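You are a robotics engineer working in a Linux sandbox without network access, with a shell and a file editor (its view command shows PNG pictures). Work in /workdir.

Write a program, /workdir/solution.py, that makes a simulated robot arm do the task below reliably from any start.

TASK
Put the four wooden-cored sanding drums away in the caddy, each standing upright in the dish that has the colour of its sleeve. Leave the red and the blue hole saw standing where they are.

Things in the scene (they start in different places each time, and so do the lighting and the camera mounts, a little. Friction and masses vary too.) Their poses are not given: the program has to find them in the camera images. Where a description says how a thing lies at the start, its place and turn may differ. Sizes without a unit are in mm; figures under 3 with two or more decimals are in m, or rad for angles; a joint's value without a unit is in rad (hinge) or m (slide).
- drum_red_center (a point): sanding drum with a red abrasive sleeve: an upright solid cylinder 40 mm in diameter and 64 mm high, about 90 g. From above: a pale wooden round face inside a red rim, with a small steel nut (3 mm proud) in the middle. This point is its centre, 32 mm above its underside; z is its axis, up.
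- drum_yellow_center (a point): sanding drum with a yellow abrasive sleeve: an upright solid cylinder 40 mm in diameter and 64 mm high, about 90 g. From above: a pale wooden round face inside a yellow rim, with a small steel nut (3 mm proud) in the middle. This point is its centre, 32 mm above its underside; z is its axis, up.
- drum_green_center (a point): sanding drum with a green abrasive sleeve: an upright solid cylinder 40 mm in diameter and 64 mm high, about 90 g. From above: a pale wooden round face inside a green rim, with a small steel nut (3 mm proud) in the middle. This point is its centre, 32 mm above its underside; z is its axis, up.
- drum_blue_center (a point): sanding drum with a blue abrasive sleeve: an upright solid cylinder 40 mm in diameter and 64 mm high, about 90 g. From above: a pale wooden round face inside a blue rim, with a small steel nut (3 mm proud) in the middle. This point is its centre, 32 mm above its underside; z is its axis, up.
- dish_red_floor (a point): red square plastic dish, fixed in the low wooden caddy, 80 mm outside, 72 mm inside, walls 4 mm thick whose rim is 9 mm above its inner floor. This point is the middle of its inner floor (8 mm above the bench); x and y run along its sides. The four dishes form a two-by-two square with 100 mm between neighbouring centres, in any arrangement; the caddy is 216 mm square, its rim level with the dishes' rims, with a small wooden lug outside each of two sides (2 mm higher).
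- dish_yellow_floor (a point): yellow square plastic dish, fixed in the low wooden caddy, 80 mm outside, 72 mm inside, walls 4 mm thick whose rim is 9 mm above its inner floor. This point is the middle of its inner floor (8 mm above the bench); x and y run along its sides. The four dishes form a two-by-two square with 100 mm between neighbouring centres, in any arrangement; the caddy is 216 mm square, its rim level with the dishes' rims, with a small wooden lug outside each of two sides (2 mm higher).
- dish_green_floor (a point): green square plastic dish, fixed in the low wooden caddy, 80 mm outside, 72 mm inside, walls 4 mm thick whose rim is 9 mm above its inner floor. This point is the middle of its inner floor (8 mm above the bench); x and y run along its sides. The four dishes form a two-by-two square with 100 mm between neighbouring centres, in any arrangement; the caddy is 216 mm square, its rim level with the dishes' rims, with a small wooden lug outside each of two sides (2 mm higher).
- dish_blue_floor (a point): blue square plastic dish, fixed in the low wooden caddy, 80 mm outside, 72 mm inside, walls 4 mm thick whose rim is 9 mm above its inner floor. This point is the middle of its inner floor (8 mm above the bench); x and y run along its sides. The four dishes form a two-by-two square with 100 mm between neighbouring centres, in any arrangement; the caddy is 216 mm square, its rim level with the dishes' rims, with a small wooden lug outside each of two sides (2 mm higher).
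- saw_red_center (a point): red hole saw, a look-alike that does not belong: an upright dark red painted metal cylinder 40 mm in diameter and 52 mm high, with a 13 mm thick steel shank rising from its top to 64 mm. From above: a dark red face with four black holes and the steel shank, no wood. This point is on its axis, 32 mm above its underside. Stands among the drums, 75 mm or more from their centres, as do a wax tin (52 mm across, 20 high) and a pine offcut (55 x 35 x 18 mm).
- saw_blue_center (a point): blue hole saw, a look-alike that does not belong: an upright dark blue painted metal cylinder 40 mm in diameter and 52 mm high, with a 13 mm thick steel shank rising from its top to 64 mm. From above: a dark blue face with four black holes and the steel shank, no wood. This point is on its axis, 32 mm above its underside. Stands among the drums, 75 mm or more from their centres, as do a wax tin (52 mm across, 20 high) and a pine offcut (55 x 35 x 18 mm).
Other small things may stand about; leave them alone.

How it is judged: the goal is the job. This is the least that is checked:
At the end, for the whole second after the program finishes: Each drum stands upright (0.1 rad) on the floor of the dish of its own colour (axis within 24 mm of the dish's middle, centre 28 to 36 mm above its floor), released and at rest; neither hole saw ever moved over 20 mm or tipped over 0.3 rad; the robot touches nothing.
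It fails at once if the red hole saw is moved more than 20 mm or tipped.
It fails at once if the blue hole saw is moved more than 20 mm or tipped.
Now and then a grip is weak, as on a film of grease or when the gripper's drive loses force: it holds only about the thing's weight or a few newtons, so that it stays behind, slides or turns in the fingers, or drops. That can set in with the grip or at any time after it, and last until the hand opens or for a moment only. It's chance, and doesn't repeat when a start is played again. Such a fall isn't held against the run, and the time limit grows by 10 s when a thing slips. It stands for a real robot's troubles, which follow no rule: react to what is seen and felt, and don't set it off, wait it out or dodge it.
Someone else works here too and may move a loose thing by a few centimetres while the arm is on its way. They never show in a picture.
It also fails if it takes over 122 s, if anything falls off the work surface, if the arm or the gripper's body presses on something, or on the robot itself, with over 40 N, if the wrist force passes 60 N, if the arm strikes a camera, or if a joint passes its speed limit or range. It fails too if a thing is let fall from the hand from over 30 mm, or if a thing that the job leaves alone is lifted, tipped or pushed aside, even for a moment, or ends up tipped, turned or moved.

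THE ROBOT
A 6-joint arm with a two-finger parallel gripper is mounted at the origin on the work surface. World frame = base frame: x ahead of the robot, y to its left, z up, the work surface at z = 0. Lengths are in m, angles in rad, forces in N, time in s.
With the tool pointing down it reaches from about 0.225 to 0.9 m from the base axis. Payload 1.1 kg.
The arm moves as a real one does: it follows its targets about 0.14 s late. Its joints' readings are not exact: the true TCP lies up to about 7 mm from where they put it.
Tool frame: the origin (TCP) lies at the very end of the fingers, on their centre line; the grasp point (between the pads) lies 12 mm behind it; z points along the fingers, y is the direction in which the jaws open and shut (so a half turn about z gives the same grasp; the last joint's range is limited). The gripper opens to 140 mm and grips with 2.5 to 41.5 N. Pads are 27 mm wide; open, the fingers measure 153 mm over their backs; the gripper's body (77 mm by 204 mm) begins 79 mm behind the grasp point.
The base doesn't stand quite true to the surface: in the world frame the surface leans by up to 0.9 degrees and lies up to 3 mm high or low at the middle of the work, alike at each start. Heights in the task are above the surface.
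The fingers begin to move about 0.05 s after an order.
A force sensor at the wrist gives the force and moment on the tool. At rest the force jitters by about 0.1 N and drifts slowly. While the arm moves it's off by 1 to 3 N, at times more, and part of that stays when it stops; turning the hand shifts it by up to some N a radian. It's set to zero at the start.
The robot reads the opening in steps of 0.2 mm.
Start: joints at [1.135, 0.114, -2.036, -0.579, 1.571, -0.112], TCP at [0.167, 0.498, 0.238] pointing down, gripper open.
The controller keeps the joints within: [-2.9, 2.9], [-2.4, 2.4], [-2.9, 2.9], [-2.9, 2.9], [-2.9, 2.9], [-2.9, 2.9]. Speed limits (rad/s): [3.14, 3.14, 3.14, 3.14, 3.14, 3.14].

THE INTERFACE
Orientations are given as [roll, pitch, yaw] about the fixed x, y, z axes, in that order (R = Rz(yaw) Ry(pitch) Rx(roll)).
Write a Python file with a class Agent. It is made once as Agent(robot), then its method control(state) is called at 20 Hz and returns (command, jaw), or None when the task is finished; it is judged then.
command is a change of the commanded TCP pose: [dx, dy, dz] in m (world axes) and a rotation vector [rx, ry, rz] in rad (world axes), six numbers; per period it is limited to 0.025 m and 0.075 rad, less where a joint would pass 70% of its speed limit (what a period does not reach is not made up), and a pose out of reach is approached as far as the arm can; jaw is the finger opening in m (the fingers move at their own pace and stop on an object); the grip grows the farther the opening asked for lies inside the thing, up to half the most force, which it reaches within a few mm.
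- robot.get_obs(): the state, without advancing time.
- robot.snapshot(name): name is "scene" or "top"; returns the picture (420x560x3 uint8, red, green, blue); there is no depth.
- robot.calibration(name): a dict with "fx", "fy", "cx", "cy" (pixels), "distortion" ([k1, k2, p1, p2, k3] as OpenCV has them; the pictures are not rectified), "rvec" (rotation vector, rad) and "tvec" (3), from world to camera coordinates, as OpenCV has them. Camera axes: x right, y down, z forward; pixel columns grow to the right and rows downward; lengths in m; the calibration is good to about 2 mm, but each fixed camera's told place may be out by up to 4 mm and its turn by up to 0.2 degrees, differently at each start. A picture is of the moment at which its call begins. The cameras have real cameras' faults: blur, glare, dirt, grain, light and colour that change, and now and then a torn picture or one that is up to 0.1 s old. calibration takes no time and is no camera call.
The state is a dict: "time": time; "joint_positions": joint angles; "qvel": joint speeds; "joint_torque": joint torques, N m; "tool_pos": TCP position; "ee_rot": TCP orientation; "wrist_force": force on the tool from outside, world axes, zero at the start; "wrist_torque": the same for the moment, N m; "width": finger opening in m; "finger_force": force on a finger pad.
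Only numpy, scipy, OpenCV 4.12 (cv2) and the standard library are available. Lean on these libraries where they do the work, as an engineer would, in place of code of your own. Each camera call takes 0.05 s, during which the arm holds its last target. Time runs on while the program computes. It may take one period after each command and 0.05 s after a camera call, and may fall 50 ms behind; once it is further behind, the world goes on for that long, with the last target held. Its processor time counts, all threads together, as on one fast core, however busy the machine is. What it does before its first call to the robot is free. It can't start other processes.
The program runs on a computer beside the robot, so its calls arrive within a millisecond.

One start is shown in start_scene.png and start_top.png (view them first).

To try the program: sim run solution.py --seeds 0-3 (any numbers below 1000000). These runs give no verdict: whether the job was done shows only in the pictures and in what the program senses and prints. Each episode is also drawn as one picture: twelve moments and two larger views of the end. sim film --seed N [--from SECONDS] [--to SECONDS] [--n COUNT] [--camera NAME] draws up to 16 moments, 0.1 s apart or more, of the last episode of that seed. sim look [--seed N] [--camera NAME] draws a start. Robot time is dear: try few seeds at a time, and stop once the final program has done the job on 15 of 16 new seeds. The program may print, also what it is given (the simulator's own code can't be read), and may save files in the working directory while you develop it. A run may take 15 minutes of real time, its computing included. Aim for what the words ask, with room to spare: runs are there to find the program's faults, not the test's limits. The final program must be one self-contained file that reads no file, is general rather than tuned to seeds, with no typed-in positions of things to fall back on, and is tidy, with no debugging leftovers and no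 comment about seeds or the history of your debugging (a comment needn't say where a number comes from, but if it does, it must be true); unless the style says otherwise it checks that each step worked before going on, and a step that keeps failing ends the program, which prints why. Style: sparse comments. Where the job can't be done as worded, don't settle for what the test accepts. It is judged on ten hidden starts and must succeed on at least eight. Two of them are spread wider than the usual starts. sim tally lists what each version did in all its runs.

View /workdir/start_scene.png

View /workdir/start_top.png

```bash
cd /workdir; ls -la; sim --help; sim run --help; sim look --help; nproc; python -V
```

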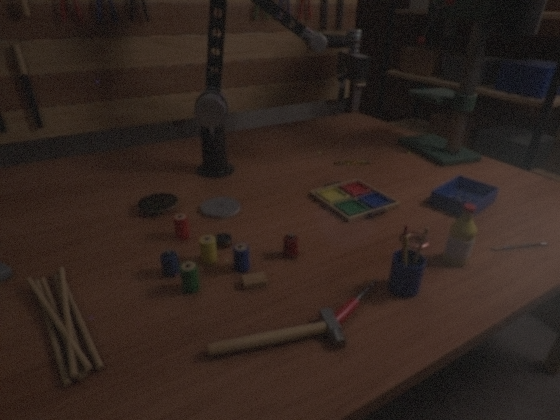

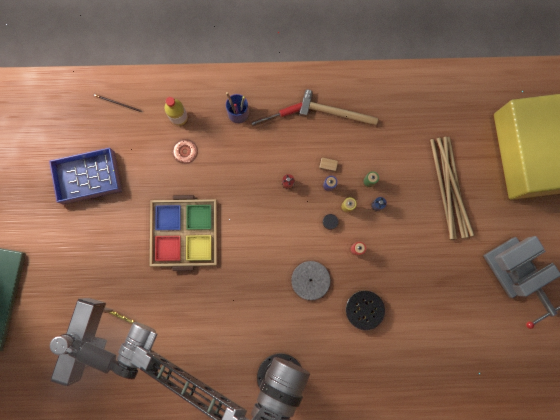

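```text
total 680
drwxr-xr-x  3 agent agent   4096 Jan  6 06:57 .
drwxr-xr-x 23 root  root    4096 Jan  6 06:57 ..
drwxr-xr-x  2 agent agent   4096 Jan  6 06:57 pics
-rw-r--r--  1 agent agent 351517 Jan  1  1970 start_scene.png
-rw-r--r--  1 agent agent 330624 Jan  1  1970 start_top.png
usage: sim [-h] {run,look,film,tally} ...

positional arguments:
  {run,look,film,tally}

options:
  -h, --help            show this help message and exit
usage: sim run [-h] [--seeds SEEDS] [--film] program

positional arguments:
  program

options:
  -h, --help     show this help message and exit
  --seeds SEEDS
  --film
usage: sim look [-h] [--seed SEED] [--camera CAMERA]

options:
  -h, --help       show this help message and exit
  --seed SEED
  --camera CAMERA
4
Python 3.13.15
```

```bash
cd /workdir; mkdir -p d; cat > probe.py <<'E'
import numpy as np, cv2, pickle, os, time
class Agent:
    def __init__(s, r):
        s.r=r; s.n=0
    def control(s, st):
        r=s.r
        d={'st':st}
        for c in ('top','scene'):
            d[c]=[r.snapshot(c) for _ in range(8)]
            d['cal_'+c]=r.calibration(c)
        k=len([f for f in os.listdir('d') if f.startswith('p')])
        pickle.dump(d,open(f'd/p{k}_{int(d["top"][0].sum())}.pkl','wb'))
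        print(k,st,d['cal_top'],d['cal_scene'])
        return None
E
sim run probe.py --seeds 0-3; ls d pics; for s in 4 5; do sim look --seed $s --camera top; done
```

```text
seed 0: ran (2.1 s)
  peaks (forces smoothed over 0.04 s; joint_speed as a share of its limit): {'wrist_N': 0.03, 'joint_speed': 0.0}
  printed:
    3 {'time': 0.0, 'joint_positions': array([ 1.13500704,  0.11447734, -2.03572895, -0.57775531,  1.57081217,
           -0.1120045 ]), 'qvel': array([ 0.00125275, -0.00086189, -0.00240003, -0.00114062, -0.00220581,
           -0.0001475 ]), 'joint_torque': array([-1.46584516e-01, -1.27994827e+01,  1.11431252e+01, -2.15008580e+00,
           -1.74754041e-02,  2.51609259e-03]), 'tool_pos': array([0.16692742, 0.49750447, 0.23796154]), 'ee_rot': array([-3.14139197e+00,  1.64251689e-03,  1.24701169e+00]), 'wrist_force': array([0., 0., 0.]), 'wrist_torque': array([-6.94845687e-05, -9.77670080e-04,  5.91402799e-04]), 'finger_force': 0.0, 'width': 0.13959} {'fx': 530.0749999999999, 'fy': 530.0749999999999, 'cx': 275.3, 'cy': 219.9125, 'distortion': array([0.0078, 0.    , 0.    , 0.    , 0.    ]), 'rvec': array([ 2.14974374, -2.16241569,  0.13788467]), 'tvec': array([-0.00691345,  0.51219955,  1.66169789])} {'fx': 376.075, 'fy': 375.90000000000003, 'cx': 280.375, 'cy': 209.85, 'distortion': array([-0.028 ,  0.0185,  0.    ,  0.    ,  0.    ]), 'rvec': array([ 1.86736045,  1.0633805 , -0.6220975 ]), 'tvec': array([-0.25787422, -0.17001813,  1.46095019])}
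seed 1: ran (2.1 s)
  peaks (forces smoothed over 0.04 s; joint_speed as a share of its limit): {'wrist_N': 0.03, 'joint_speed': 0.0}
  printed:
    1 {'time': 0.0, 'joint_positions': array([ 1.1350091 ,  0.11447923, -2.03573182, -0.57775736,  1.57081275,
           -0.11199906]), 'qvel': array([-0.00048978,  0.00036647, -0.00202838, -0.00019676,  0.0026431 ,
            0.00205117]), 'joint_torque': array([-1.45155072e-01, -1.28081265e+01,  1.11463877e+01, -2.14910688e+00,
           -1.01912767e-02,  6.01783894e-03]), 'tool_pos': array([0.16692594, 0.49750415, 0.23795952]), 'ee_rot': array([-3.14139110e+00,  1.64514209e-03,  1.24700831e+00]), 'wrist_force': array([0., 0., 0.]), 'wrist_torque': array([0.01133175, 0.00755407, 0.00426993]), 'finger_force': 0.0, 'width': 0.13959} {'fx': 530.0749999999999, 'fy': 530.0749999999999, 'cx': 275.3, 'cy': 219.9125, 'distortion': array([0.0078, 0.    , 0.    , 0.    , 0.    ]), 'rvec': array([ 2.129445  , -2.17329022,  0.14000143]), 'tvec': array([0.01444098, 0.50975692, 1.68334689])} {'fx': 376.075, 'fy': 375.90000000000003, 'cx': 280.375, 'cy': 209.85, 'distortion': array([-0.028 ,  0.0185,  0.    ,  0.    ,  0.    ]), 'rvec': array([ 1.84504043,  1.02457175, -0.61819164]), 'tvec': array([-0.27503784, -0.15519818,  1.45416597])}
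seed 2: ran (2.1 s)
  peaks (forces smoothed over 0.04 s; joint_speed as a share of its limit): {'wrist_N': 0.03, 'joint_speed': 0.0}
  printed:
    2 {'time': 0.0, 'joint_positions': array([ 1.13501186,  0.1144793 , -2.0357305 , -0.5777555 ,  1.57081051,
           -0.11199741]), 'qvel': array([-0.00080402, -0.00120679,  0.00172581,  0.00081728,  0.00142212,
           -0.00200035]), 'joint_torque': array([-1.46560836e-01, -1.28139370e+01,  1.11428676e+01, -2.15021721e+00,
           -1.68772796e-02, -4.86886774e-03]), 'tool_pos': array([0.1669251 , 0.49750453, 0.23795983]), 'ee_rot': array([-3.14139326e+00,  1.64599181e-03,  1.24700943e+00]), 'wrist_force': array([0., 0., 0.]), 'wrist_torque': array([-0.00017396,  0.00164626,  0.00124143]), 'finger_force': 0.0, 'width': 0.13959} {'fx': 530.0749999999999, 'fy': 530.0749999999999, 'cx': 275.3, 'cy': 219.9125, 'distortion': array([0.0078, 0.    , 0.    , 0.    , 0.    ]), 'rvec': array([ 2.17986852, -2.14468936,  0.16001066]), 'tvec': array([-0.01739398,  0.51551809,  1.68640467])} {'fx': 376.075, 'fy': 375.90000000000003, 'cx': 280.375, 'cy': 209.85, 'distortion': array([-0.028 ,  0.0185,  0.    ,  0.    ,  0.    ]), 'rvec': array([ 1.87203374,  1.05796973, -0.65388292]), 'tvec': array([-0.24645888, -0.17652068,  1.47355154])}
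seed 3: ran (2.1 s)
  peaks (forces smoothed over 0.04 s; joint_speed as a share of its limit): {'wrist_N': 0.03, 'joint_speed': 0.0}
  printed:
    0 {'time': 0.0, 'joint_positions': array([ 1.13500987,  0.11447893, -2.03573255, -0.57775574,  1.57081552,
           -0.11200015]), 'qvel': array([-0.001219  ,  0.00118129,  0.00039916,  0.00131888, -0.00060252,
           -0.0014086 ]), 'joint_torque': array([-1.52077907e-01, -1.28236992e+01,  1.11413826e+01, -2.14282192e+00,
           -1.37667056e-02, -1.06590428e-03]), 'tool_pos': array([0.16692467, 0.49750392, 0.23795909]), 'ee_rot': array([-3.14138812e+00,  1.64687317e-03,  1.24701017e+00]), 'wrist_force': array([0., 0., 0.]), 'wrist_torque': array([-0.00892086,  0.00139725,  0.0068006 ]), 'finger_force': 0.0, 'width': 0.13959} {'fx': 530.0749999999999, 'fy': 530.0749999999999, 'cx': 275.3, 'cy': 219.9125, 'distortion': array([0.0078, 0.    , 0.    , 0.    , 0.    ]), 'rvec': array([ 2.18682955, -2.13738728,  0.11133335]), 'tvec': array([0.00442737, 0.49364895, 1.69645426])} {'fx': 376.075, 'fy': 375.90000000000003, 'cx': 280.375, 'cy': 209.85, 'distortion': array([-0.028 ,  0.0185,  0.    ,  0.    ,  0.    ]), 'rvec': array([ 1.86653547,  1.05847066, -0.63404353]), 'tvec': array([-0.25030086, -0.18109456,  1.47658907])}
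4 run
d:
p0_89877180.pkl
p1_82995253.pkl
p2_75527015.pkl
p3_92278550.pkl

pics:
picture: /workdir/pics/look_1.png
picture: /workdir/pics/look_2.png
```

```bash
cd /workdir; ls pics; cat > v.py <<'E'
import pickle,glob,cv2,numpy as np
T=[];S=[]
for f in sorted(glob.glob('d/p*.pkl')):
    d=pickle.load(open(f,'rb'))
    T.append(cv2.resize(np.mean(d['top'],0).astype('u1')[:,:,::-1],None,fx=1.7,fy=1.7,interpolation=cv2.INTER_CUBIC))
    S.append(cv2.resize(np.clip(np.mean(d['scene'],0)*1.8,0,255).astype('u1')[:,:,::-1],None,fx=1.7,fy=1.7,interpolation=cv2.INTER_CUBIC))
    for c in('top','scene'):
        k=d['cal_'+c];R=cv2.Rodrigues(k['rvec'])[0];print(c,-R.T@k['tvec'],[round(x.mean(),1) for x in d[c]])
for n,L in(('T',T),('S',S)):
    cv2.imwrite(n+'.png',np.vstack([np.hstack(L[:2]),np.hstack(L[2:4])]))
E
python v.py
```

View /workdir/T.png

View /workdir/S.png

```text
look_1.png
look_2.png
top [0.30571104 0.00267242 1.74017228] [np.float64(127.4), np.float64(127.4), np.float64(127.3), np.float64(127.4), np.float64(127.3), np.float64(127.3), np.float64(127.3), np.float64(127.3)]
scene [ 1.31630789 -0.47848283  0.56048973] [np.float64(64.6), np.float64(64.9), np.float64(64.7), np.float64(64.7), np.float64(64.9), np.float64(64.6), np.float64(56.4), np.float64(73.3)]
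top [2.82724044e-01 1.68580663e-03 1.73602468e+00] [np.float64(117.6), np.float64(117.6), np.float64(117.6), np.float64(117.6), np.float64(117.6), np.float64(117.6), np.float64(117.6), np.float64(117.6)]
scene [ 1.2994278  -0.48911971  0.53533192] [np.float64(47.5), np.float64(47.7), np.float64(51.6), np.float64(43.1), np.float64(47.5), np.float64(47.3), np.float64(47.7), np.float64(61.5)]
top [0.29243442 0.01959588 1.73899979] [np.float64(107.0), np.float64(107.3), np.float64(107.2), np.float64(107.1), np.float64(107.5), np.float64(106.9), np.float64(107.6), np.float64(107.3)]
scene [ 1.31772199 -0.46258978  0.55935242] [np.float64(63.3), np.float64(56.1), np.float64(56.0), np.float64(55.9), np.float64(70.7), np.float64(59.4), np.float64(65.0), np.float64(56.1)]
top [ 0.29749899 -0.00811906  1.71320298] [np.float64(130.8), np.float64(130.8), np.float64(130.8), np.float64(130.8), np.float64(130.8), np.float64(130.8), np.float64(130.8), np.float64(130.8)]
scene [ 1.29791277 -0.46714215  0.57182287] [np.float64(69.8), np.float64(68.7), np.float64(70.5), np.float64(69.5), np.float64(70.1), np.float64(83.2), np.float64(92.3), np.float64(70.4)]
```

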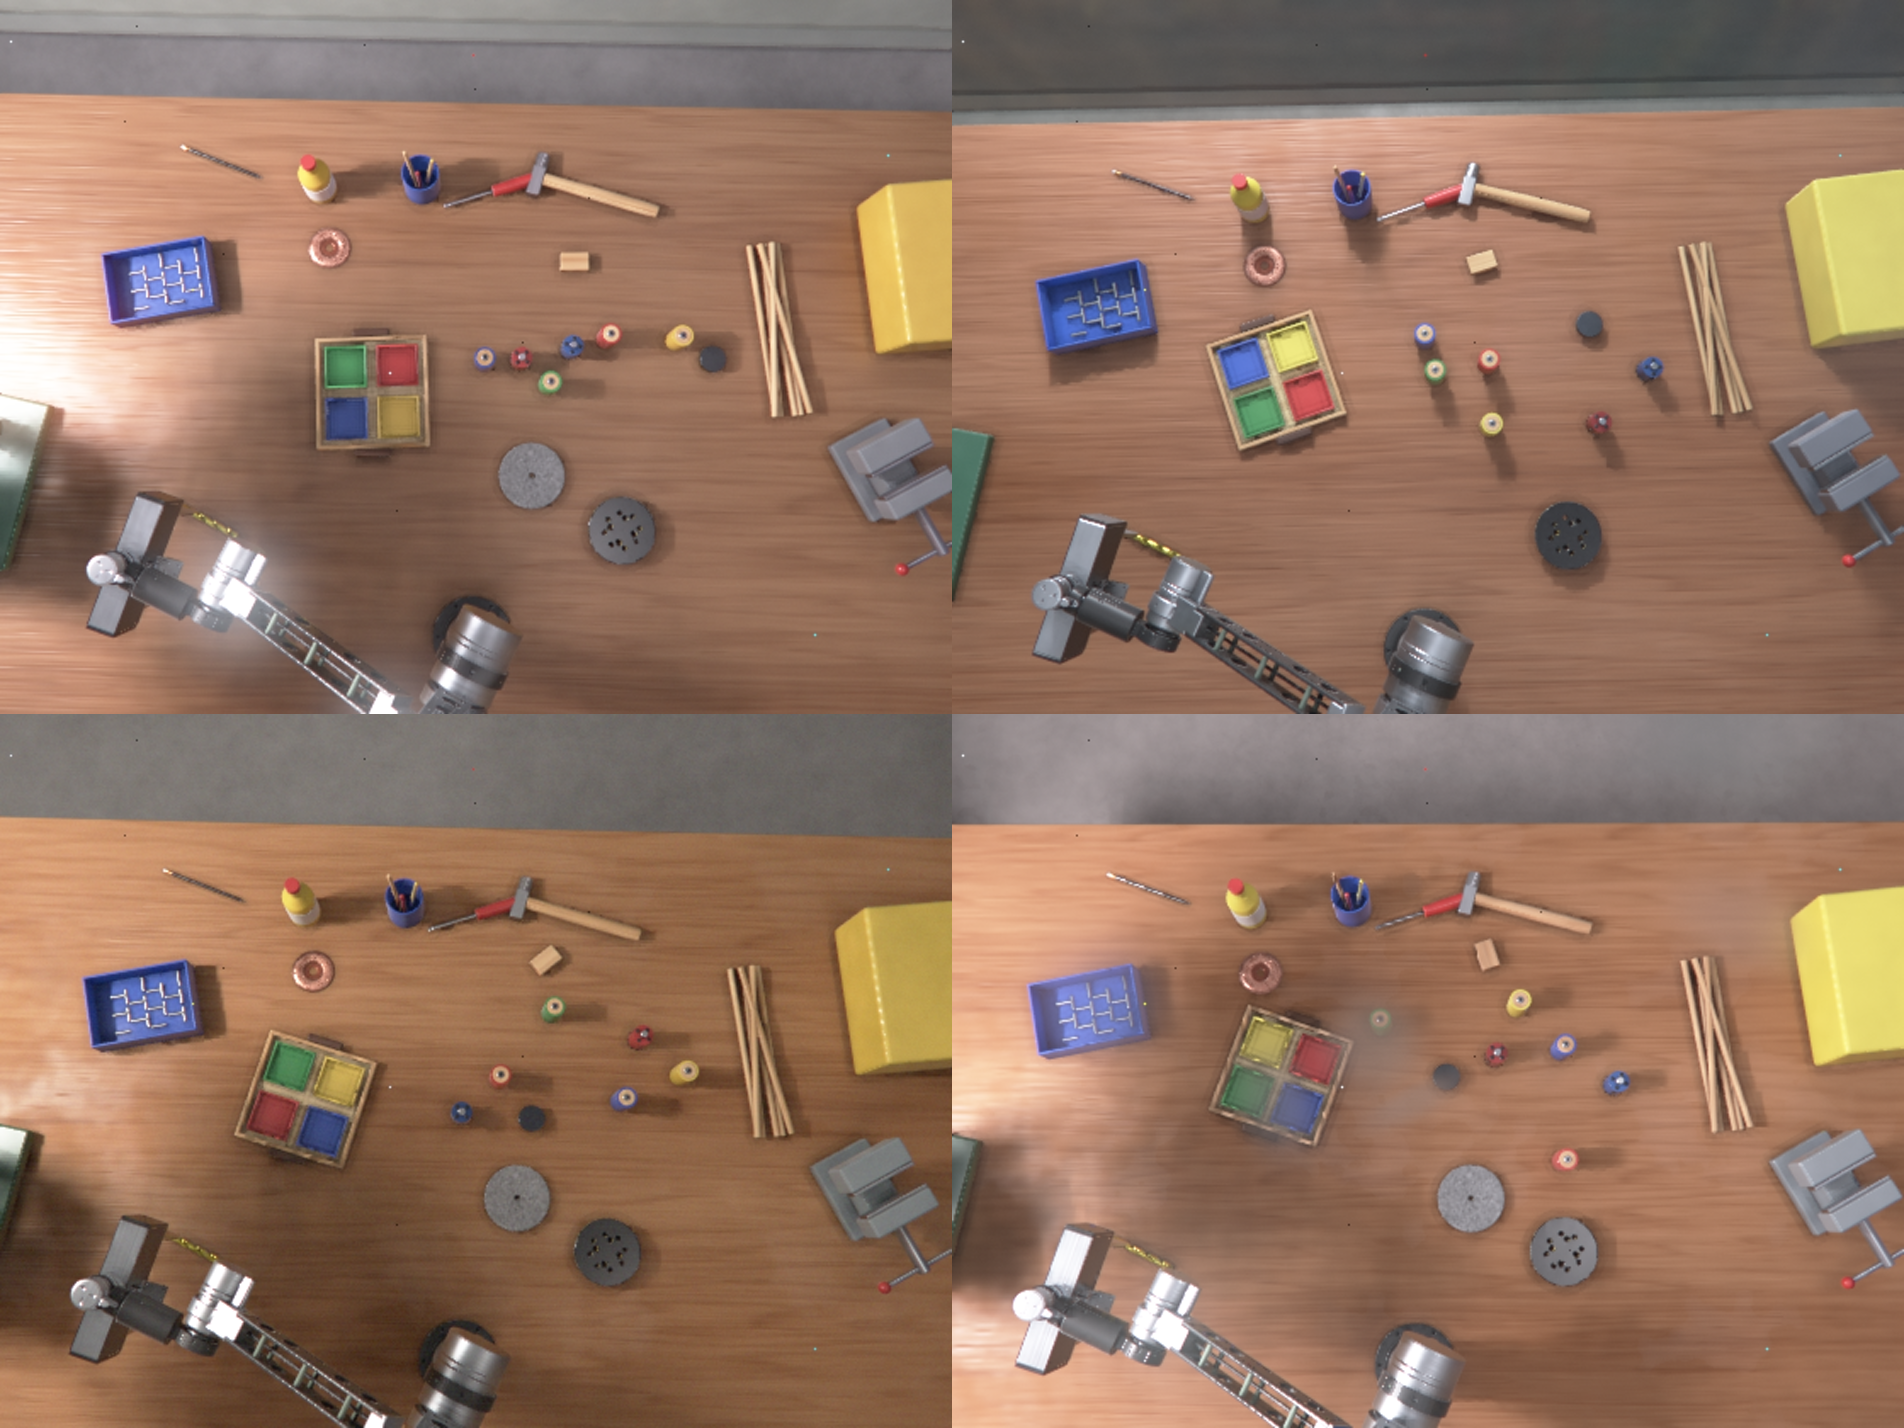

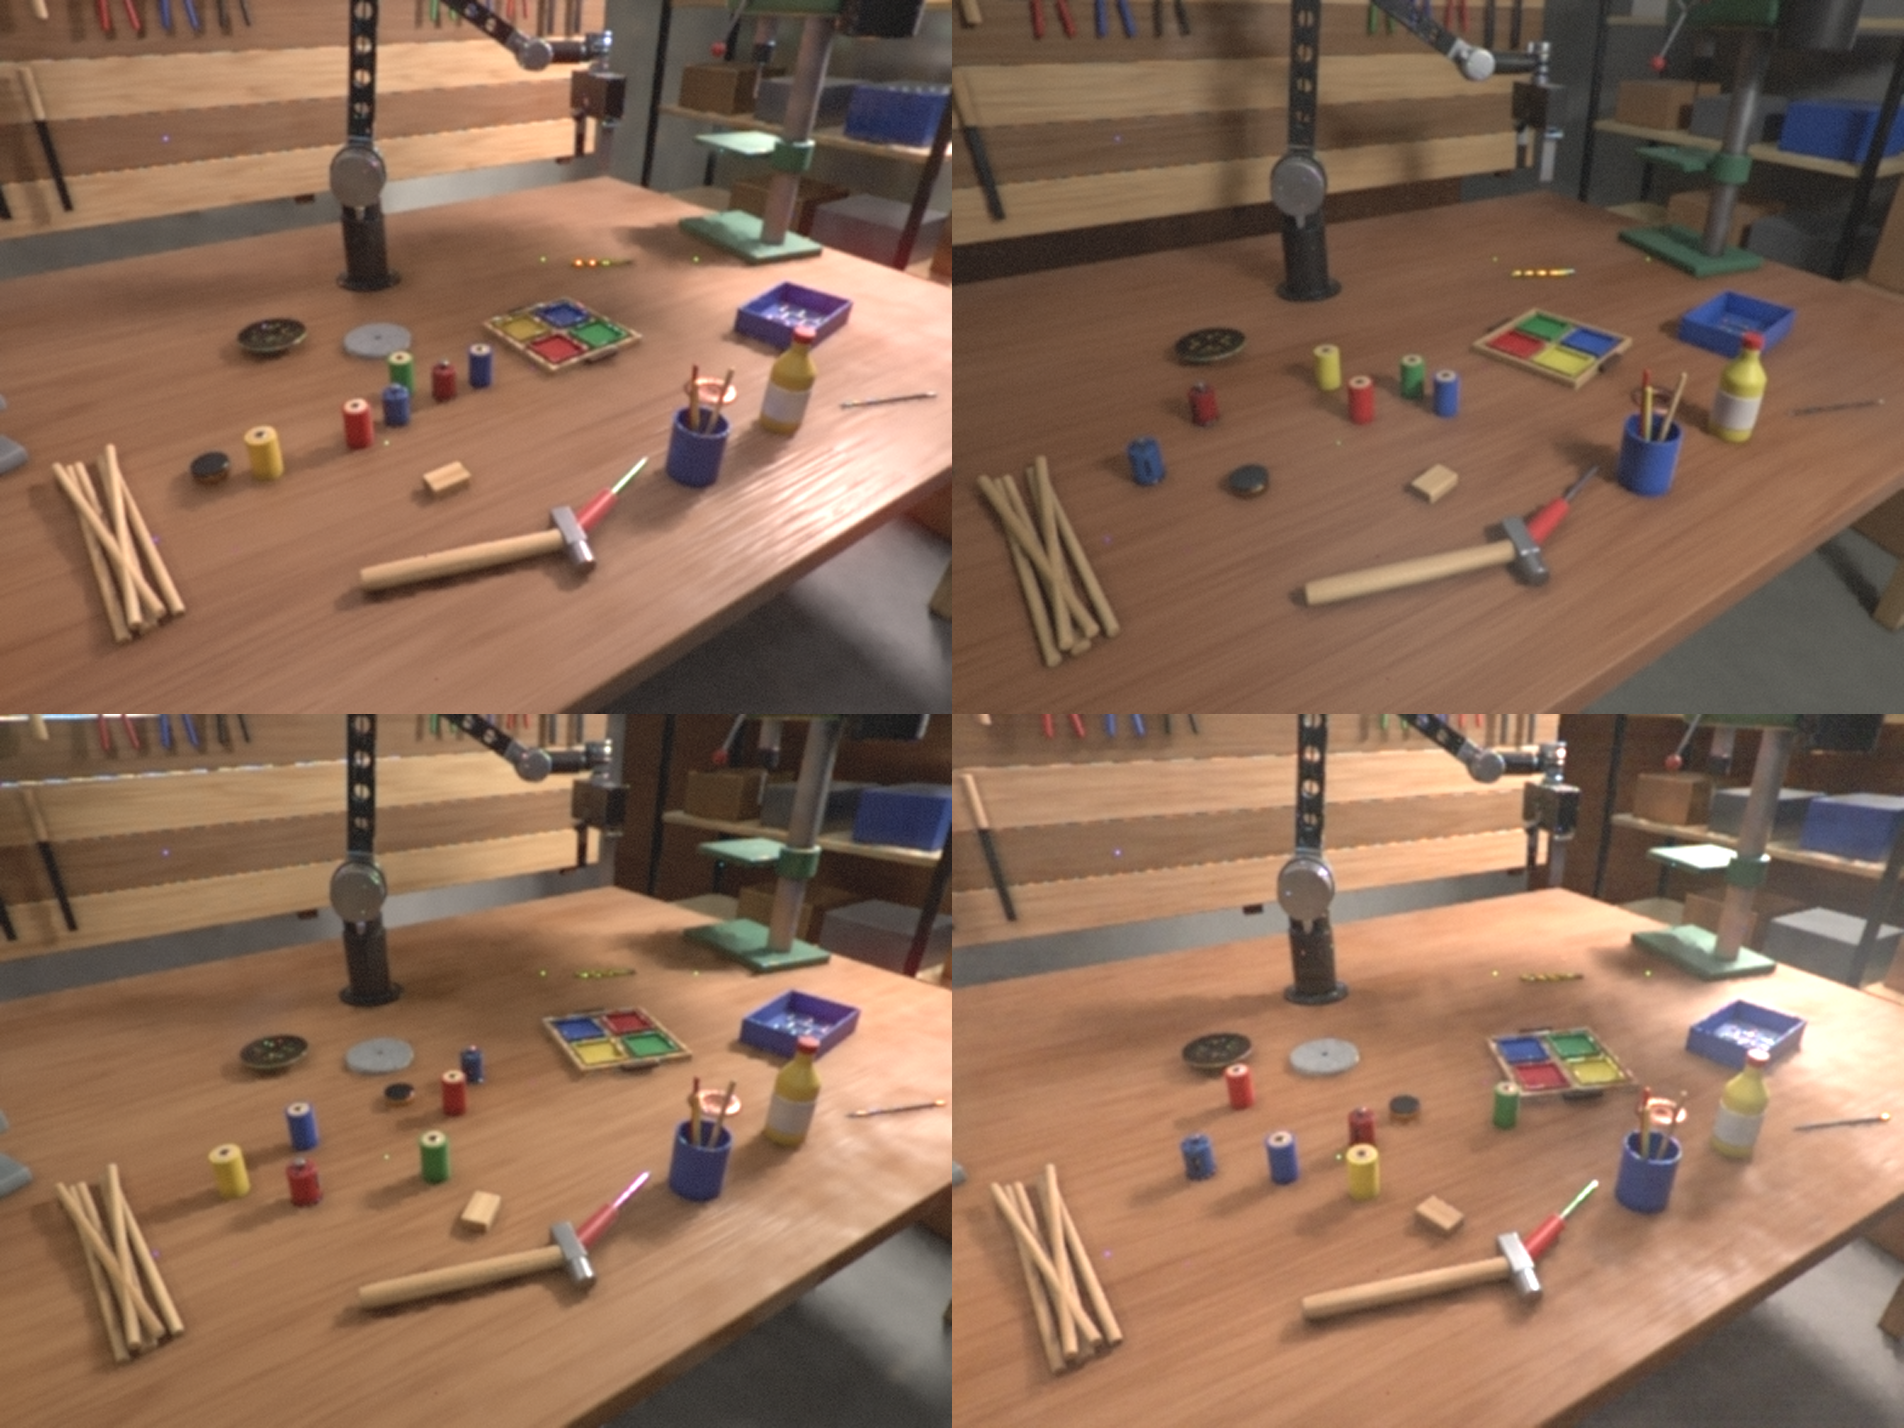

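```bash
cd /workdir; sed -i 's/range(8)/range(3 if c=="top" else 6)/; s/print(k,st.*/print(k)/' probe.py; sim run probe.py --seeds 4-19 | grep -c ran; ls d pics
cat > v2.py <<'E'
import pickle,glob,cv2,numpy as np
T=[]
for f in sorted(glob.glob('d/p*.pkl')):
    d=pickle.load(open(f,'rb'))
    T.append(cv2.resize(np.median(d['top'],0).astype('u1')[110:330,120:460,::-1],None,fx=1.45,fy=1.45,interpolation=cv2.INTER_CUBIC))
cv2.imwrite('T.png',np.vstack([np.hstack(T[i:i+4]) for i in range(0,20,4)]))
E
python v2.py
```

View /workdir/T.png

```text
16
d:
p0_89877180.pkl
p10_94339578.pkl
p11_135919666.pkl
p12_95377856.pkl
p13_75892318.pkl
p14_87149768.pkl
p15_82163061.pkl
p16_87261668.pkl
p17_90774937.pkl
p18_117193638.pkl
p19_75377584.pkl
p1_82995253.pkl
p2_75527015.pkl
p3_92278550.pkl
p4_82587383.pkl
p5_101881844.pkl
p6_74944194.pkl
p7_90188112.pkl
p8_63607748.pkl
p9_122190074.pkl

pics:
look_1.png
look_2.png
```

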